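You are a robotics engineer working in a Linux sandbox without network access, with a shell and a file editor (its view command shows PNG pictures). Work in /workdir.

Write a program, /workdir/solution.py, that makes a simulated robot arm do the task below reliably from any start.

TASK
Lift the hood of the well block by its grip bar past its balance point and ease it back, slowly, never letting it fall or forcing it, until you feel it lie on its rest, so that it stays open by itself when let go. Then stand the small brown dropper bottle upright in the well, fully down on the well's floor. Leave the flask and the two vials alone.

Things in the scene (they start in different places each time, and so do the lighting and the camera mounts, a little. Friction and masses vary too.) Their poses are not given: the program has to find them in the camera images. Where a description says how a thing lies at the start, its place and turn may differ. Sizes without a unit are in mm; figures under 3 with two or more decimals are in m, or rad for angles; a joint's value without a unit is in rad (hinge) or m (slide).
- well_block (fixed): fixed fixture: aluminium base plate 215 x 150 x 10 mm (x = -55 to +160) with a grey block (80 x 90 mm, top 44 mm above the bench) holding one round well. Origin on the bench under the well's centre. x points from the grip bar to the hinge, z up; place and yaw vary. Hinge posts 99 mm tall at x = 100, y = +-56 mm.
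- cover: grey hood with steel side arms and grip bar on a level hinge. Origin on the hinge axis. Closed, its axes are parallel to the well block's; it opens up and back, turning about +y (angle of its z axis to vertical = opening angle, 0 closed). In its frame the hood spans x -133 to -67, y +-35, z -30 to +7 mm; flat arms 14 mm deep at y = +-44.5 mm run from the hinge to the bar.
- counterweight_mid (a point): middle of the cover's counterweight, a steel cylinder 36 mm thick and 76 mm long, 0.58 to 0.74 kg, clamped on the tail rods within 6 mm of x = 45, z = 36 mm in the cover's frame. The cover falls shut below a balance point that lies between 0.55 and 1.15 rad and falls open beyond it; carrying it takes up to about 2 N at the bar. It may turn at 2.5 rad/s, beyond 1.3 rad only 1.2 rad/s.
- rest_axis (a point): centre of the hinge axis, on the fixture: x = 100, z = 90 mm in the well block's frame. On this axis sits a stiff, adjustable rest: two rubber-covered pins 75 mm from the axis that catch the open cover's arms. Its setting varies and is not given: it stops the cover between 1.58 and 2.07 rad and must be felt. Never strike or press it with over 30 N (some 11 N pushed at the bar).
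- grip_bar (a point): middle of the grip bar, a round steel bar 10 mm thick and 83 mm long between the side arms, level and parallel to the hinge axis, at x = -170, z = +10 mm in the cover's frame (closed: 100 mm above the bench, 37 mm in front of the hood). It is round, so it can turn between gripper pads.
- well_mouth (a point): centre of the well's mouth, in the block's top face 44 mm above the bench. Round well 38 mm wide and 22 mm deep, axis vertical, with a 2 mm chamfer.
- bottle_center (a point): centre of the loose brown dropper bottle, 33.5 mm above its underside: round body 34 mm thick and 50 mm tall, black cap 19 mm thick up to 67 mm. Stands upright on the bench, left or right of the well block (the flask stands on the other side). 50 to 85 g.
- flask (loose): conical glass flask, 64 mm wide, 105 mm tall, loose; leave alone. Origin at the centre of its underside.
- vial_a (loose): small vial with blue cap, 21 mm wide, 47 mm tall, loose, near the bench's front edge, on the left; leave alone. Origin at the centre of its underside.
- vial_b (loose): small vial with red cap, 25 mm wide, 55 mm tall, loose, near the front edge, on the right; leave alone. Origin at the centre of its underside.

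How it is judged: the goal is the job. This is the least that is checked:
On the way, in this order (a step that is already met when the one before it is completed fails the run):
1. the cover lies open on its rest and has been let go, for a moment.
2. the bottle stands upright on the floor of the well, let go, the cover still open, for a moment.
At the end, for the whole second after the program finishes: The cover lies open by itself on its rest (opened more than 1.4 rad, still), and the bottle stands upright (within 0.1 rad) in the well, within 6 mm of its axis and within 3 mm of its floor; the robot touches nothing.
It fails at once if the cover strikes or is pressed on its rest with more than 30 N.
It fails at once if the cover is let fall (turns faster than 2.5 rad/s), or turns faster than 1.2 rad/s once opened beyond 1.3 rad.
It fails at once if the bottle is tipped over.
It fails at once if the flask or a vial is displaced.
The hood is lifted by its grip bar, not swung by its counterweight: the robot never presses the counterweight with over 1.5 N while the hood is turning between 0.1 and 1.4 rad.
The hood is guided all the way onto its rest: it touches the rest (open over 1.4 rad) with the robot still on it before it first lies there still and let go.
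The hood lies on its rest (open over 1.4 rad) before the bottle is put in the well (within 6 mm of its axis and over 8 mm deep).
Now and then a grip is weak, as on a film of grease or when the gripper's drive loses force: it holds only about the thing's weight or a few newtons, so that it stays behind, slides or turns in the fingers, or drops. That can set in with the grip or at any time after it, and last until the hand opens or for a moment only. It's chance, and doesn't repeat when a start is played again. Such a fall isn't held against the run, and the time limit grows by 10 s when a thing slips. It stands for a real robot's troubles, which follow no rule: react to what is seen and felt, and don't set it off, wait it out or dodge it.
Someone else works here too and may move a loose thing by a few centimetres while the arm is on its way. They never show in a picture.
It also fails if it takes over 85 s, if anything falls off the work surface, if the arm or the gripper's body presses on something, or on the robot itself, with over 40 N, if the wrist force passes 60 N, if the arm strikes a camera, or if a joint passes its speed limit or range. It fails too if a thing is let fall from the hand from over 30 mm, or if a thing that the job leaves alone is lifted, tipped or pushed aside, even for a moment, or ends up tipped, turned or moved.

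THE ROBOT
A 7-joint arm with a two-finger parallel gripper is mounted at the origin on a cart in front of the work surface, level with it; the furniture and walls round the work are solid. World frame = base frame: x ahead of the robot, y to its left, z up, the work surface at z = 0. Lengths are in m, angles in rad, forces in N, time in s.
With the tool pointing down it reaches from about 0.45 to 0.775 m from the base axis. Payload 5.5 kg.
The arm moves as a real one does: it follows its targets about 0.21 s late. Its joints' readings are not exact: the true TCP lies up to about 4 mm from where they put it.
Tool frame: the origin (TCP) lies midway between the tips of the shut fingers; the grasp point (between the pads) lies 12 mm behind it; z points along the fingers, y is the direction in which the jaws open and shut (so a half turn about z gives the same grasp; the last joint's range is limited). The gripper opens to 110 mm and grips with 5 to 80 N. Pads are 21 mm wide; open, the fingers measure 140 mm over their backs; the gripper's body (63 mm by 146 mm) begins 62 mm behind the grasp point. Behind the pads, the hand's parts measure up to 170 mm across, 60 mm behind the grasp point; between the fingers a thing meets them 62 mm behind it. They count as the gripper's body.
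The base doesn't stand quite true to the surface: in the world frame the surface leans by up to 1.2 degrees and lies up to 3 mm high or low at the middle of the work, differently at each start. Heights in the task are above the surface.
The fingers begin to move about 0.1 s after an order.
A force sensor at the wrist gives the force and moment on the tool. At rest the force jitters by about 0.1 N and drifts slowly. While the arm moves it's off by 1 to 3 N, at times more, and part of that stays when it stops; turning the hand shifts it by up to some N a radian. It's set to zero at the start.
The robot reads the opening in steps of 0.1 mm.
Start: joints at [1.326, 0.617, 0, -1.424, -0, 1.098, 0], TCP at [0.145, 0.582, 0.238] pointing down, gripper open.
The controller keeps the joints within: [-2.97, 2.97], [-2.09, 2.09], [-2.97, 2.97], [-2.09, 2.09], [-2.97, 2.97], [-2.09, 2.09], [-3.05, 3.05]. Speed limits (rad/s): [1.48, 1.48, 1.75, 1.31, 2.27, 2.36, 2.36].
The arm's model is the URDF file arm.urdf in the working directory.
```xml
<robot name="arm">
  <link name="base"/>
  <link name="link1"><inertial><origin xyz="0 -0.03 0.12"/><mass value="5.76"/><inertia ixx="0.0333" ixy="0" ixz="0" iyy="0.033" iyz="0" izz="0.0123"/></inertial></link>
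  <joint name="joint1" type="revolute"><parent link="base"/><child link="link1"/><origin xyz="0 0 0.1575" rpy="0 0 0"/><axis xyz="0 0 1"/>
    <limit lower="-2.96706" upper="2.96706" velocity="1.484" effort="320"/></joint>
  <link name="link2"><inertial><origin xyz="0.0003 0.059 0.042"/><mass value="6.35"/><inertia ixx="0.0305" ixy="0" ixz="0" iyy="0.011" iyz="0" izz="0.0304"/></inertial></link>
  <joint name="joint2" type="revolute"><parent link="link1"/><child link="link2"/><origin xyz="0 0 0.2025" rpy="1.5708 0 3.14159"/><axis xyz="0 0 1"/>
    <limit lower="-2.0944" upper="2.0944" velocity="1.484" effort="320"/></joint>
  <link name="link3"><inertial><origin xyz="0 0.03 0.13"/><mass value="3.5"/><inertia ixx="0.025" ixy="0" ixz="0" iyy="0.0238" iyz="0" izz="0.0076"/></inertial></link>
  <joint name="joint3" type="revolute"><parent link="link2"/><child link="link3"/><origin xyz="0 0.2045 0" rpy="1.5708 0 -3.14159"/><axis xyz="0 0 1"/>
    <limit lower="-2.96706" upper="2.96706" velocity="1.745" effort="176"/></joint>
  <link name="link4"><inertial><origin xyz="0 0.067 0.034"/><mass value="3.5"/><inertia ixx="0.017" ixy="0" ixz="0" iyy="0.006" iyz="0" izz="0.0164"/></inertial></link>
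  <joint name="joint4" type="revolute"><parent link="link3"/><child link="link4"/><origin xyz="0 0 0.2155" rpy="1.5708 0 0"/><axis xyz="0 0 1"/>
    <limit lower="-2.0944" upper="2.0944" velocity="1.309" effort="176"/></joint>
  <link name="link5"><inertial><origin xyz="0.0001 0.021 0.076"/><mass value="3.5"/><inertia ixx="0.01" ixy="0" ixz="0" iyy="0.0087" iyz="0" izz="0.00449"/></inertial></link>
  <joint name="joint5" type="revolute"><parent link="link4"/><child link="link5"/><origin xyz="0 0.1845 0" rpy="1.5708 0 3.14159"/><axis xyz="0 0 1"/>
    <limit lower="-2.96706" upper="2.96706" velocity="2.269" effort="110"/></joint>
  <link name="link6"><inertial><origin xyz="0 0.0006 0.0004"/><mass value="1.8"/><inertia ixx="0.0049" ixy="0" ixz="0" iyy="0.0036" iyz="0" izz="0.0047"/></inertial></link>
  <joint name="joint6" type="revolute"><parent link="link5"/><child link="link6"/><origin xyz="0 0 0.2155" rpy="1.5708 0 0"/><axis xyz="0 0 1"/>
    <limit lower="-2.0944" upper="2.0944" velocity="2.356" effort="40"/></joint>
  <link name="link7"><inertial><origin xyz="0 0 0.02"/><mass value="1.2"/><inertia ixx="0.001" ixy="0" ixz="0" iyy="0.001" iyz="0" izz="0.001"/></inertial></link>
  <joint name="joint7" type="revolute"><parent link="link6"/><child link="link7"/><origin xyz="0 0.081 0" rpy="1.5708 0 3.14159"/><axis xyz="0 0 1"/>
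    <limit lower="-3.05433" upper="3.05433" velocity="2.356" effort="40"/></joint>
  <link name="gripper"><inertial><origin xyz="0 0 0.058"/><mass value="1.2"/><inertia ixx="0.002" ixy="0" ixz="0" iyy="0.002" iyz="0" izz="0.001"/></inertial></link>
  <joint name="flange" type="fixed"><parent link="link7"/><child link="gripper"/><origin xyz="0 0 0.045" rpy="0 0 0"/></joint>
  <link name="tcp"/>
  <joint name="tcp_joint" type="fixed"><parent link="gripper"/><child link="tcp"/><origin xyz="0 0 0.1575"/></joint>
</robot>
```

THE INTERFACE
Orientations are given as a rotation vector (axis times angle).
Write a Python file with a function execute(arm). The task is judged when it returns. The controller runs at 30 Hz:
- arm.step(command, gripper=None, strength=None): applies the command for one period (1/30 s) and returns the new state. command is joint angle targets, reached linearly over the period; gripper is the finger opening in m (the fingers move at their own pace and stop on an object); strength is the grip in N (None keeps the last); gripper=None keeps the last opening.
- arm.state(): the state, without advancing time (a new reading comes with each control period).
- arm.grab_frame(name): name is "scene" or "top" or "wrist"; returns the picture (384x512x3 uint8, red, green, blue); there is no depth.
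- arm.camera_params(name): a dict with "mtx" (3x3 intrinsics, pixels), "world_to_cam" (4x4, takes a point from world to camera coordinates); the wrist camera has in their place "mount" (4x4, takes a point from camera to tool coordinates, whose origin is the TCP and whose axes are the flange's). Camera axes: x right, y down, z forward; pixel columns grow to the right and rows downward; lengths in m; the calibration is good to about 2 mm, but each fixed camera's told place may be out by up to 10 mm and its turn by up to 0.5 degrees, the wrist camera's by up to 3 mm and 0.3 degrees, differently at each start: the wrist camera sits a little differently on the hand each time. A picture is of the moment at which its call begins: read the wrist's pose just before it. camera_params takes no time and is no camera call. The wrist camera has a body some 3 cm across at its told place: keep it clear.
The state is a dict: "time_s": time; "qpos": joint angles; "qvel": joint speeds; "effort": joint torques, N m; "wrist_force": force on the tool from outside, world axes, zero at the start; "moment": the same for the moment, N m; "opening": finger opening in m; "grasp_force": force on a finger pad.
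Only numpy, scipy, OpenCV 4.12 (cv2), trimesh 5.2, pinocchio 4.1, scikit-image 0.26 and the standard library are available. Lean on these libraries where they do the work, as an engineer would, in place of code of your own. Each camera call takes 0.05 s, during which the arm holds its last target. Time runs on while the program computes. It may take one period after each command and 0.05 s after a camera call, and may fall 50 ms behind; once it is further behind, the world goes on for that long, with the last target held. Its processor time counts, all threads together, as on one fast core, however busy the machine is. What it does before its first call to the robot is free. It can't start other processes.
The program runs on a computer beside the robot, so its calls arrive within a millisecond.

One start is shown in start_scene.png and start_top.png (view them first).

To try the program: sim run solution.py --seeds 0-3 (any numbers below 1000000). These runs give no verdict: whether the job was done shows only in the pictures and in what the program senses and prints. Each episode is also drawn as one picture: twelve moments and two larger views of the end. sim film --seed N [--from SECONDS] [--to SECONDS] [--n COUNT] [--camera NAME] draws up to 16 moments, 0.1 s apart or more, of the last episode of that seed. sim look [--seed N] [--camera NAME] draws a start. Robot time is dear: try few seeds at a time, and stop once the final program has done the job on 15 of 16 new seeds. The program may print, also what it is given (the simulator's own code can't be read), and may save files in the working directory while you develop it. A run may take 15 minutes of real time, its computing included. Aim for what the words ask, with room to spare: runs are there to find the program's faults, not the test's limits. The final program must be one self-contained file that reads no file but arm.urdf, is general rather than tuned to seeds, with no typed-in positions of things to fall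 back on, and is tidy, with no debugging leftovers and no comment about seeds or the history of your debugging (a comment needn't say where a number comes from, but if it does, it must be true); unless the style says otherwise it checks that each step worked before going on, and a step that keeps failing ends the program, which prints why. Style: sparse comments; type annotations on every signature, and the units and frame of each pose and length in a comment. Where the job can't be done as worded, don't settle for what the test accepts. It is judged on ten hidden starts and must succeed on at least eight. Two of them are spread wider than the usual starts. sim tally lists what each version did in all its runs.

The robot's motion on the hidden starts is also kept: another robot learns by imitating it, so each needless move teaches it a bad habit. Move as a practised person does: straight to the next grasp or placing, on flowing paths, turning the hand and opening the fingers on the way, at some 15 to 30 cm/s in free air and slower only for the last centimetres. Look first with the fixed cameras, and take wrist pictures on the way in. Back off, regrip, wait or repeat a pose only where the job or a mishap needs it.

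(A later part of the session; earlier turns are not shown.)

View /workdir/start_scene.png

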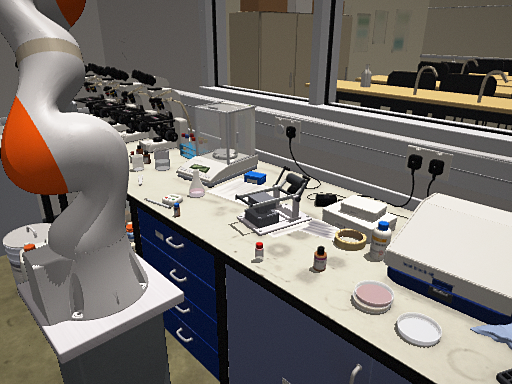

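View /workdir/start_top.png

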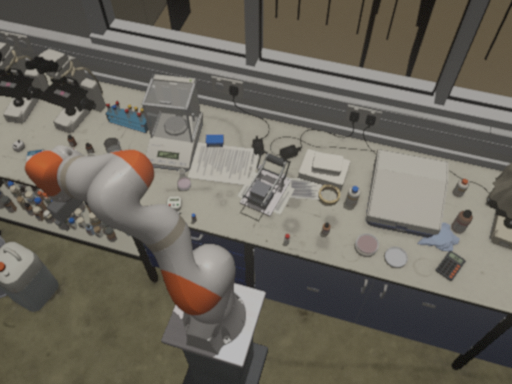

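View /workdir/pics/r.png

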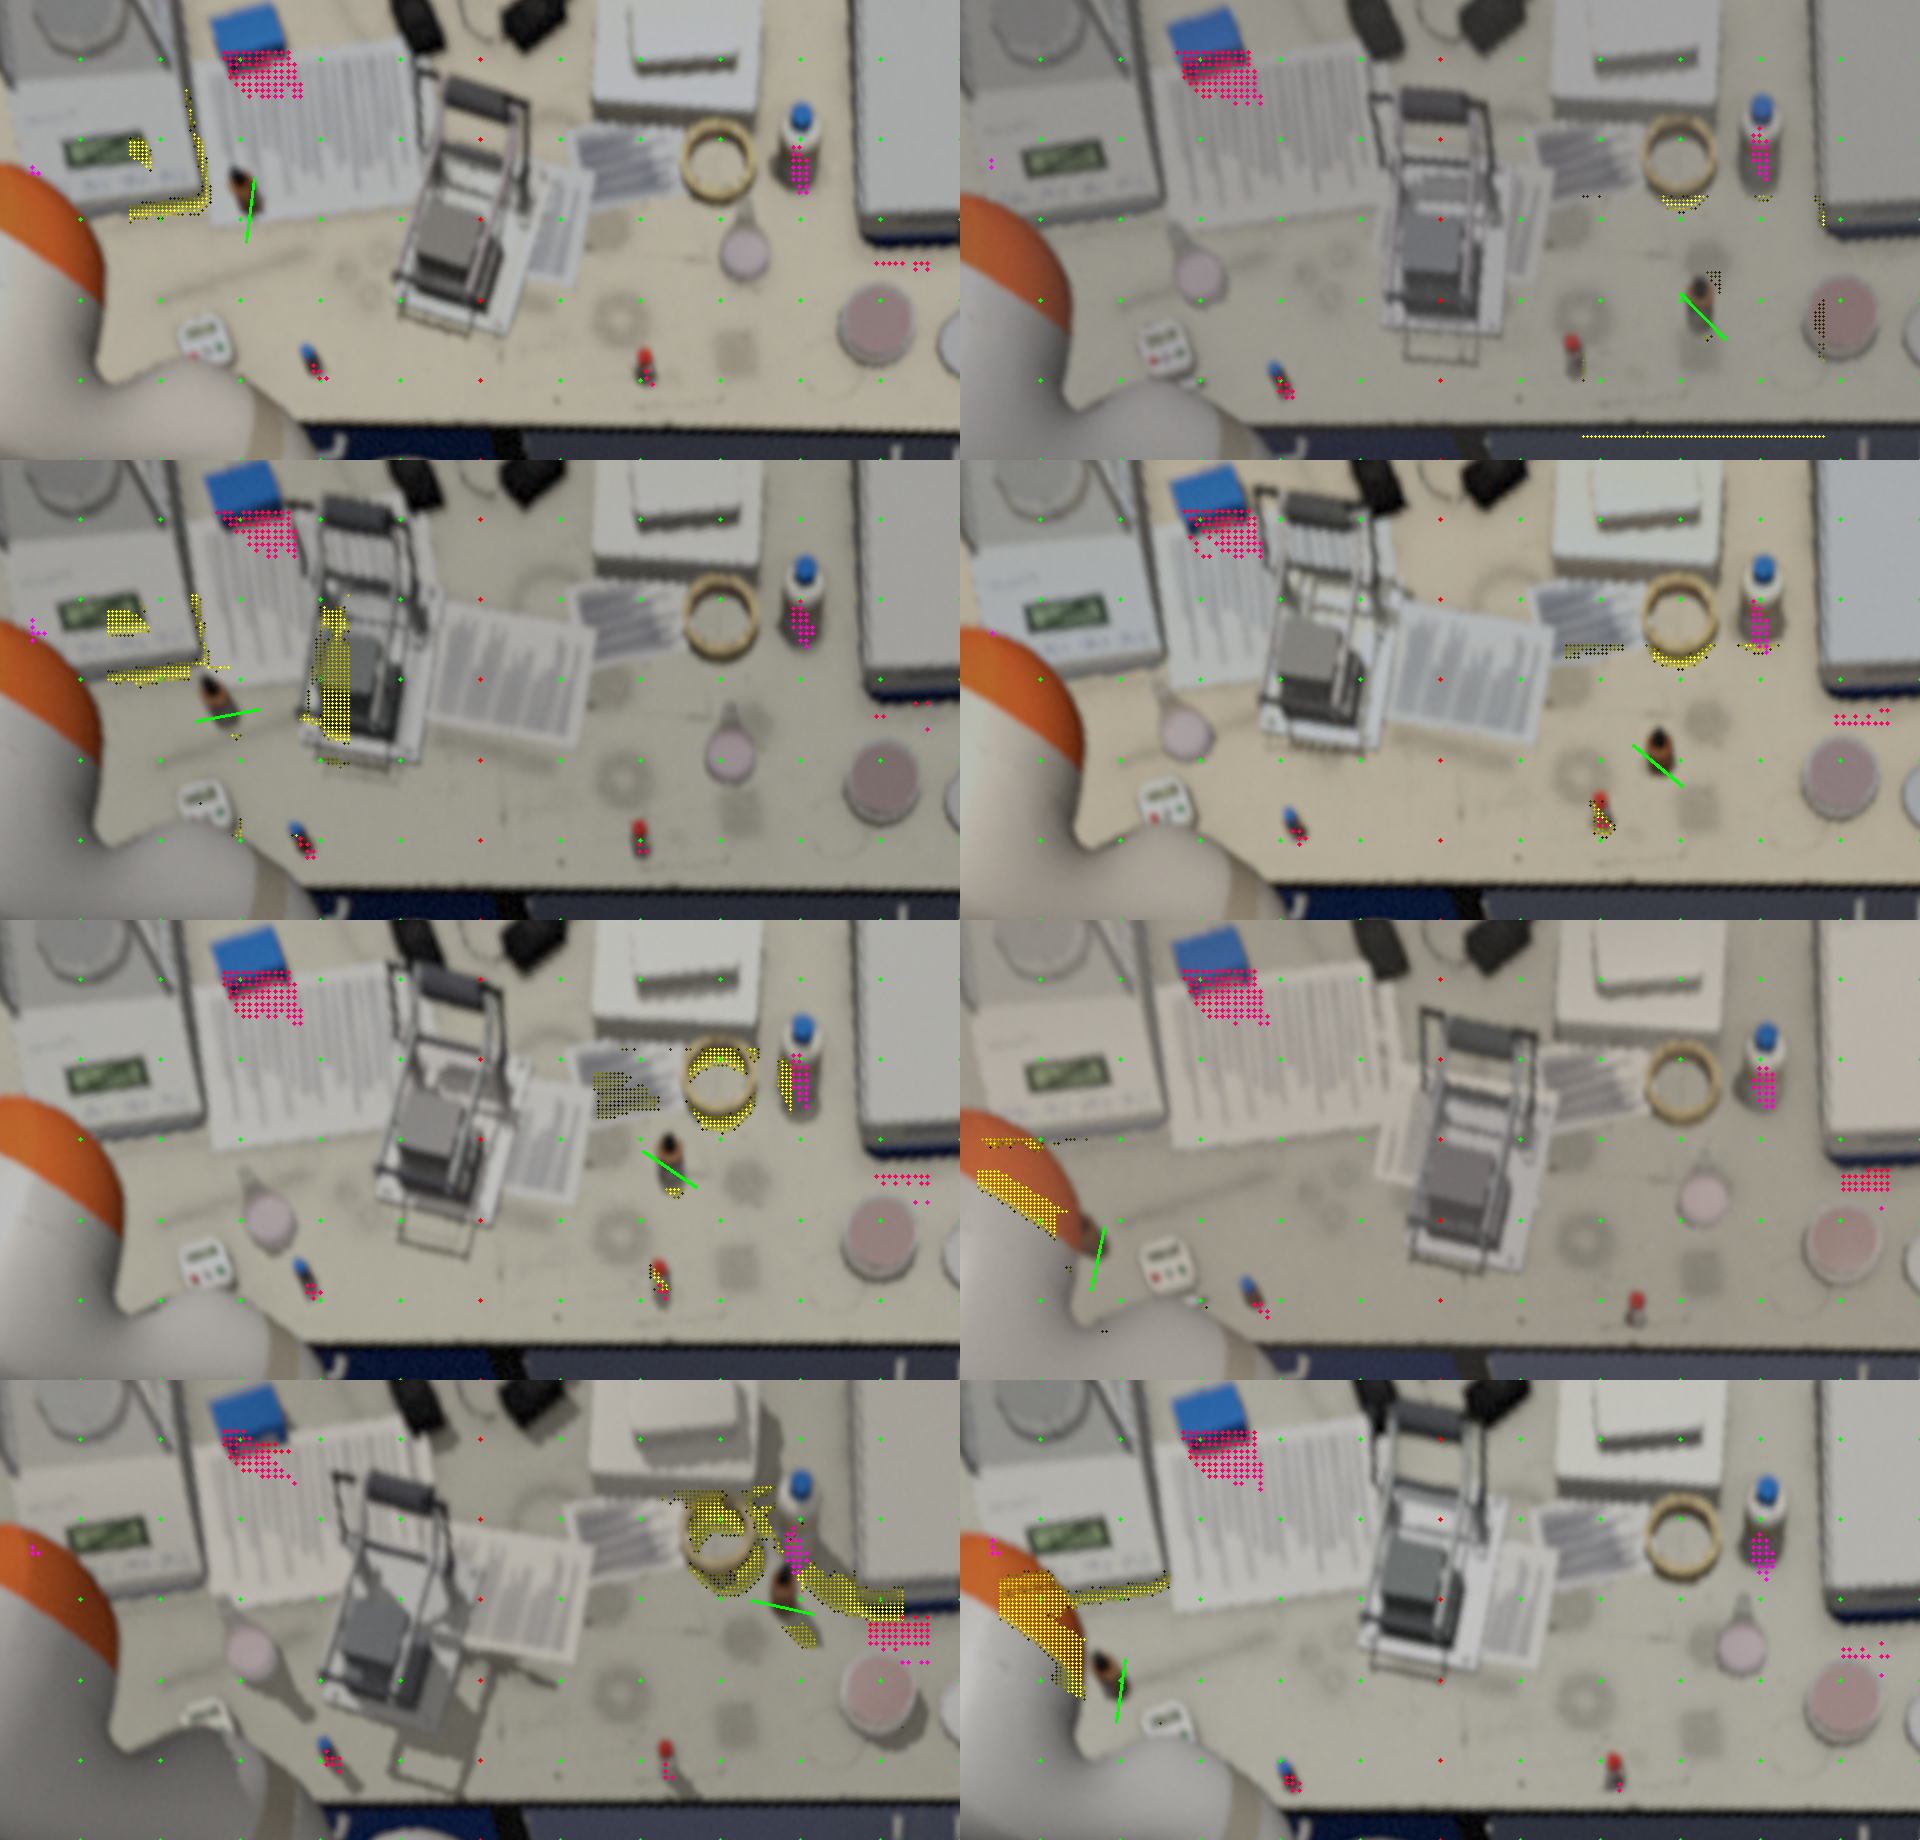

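```bash
cd /workdir; cp solution.py dev/poke.py; cat >> dev/poke.py <<'E'

def execute(arm):
    r=Robot(arm); r.fingers(0.0)
    for vias,xy,top,low in (([[.5,.35,.3]],(.64,.43),.14,.03),([[.55,.3,.3],[.55,-.2,.3]],(.645,-.405),.22,.09)):
        g=np.r_[xy,top,0,0,azimuth(np.array(xy))+2.0]
        Glide(r,route(r.aim,[np.array(v) for v in vias]+[g[:3]+.08*Z],g)).run(); r.hold(.3); z=r.force; r.wrist_view()
        g2=g.copy(); g2[2]=low
        for left in Glide(r,route(r.aim,[],g2),.03):
            if np.linalg.norm(r.force-z)>4: r.halt(); break
        print('stop',r.hand[:3,3].round(3),(r.force-z).round(1)); r.wrist_view()
        Glide(r,route(r.aim,[],g)).run()
E
cat dev/log.py >> dev/poke.py; cp logs/0.145404.pkl logs/old11.pkl; sim run dev/poke.py --seeds 11 2>&1 | tail -12; sim film --seed 11 --camera wrist --from 3 --n 12
```

```text
seed 11: stopped at 15.53 s: the program stopped with an error, or used up its computing time (15.53 s)
  peaks (forces smoothed over 0.04 s; joint_speed as a share of its limit): {'wrist_N': 48.93, 'joint_speed': 0.67}
  printed:
    Traceback (most recent call last):
      File "/workdir/dev/poke.py", line 1190, in execute
        tag='%.6f'%abs(L.par['top']['world_to_cam'][0,3]); print('log',tag)
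                       ~~~~~^^^^^^^
    KeyError: 'top'
    stop [0.64  0.43  0.076] [-9.3 -6.7 35.5]
    stop [ 0.645 -0.405  0.121] [-15.6   9.1  46.3]
seed 11 drawn, picture: /workdir/pics/film_33_11.png
1 run
picture: /workdir/pics/part_0_11.png
```

View /workdir/pics/film_33_11.png

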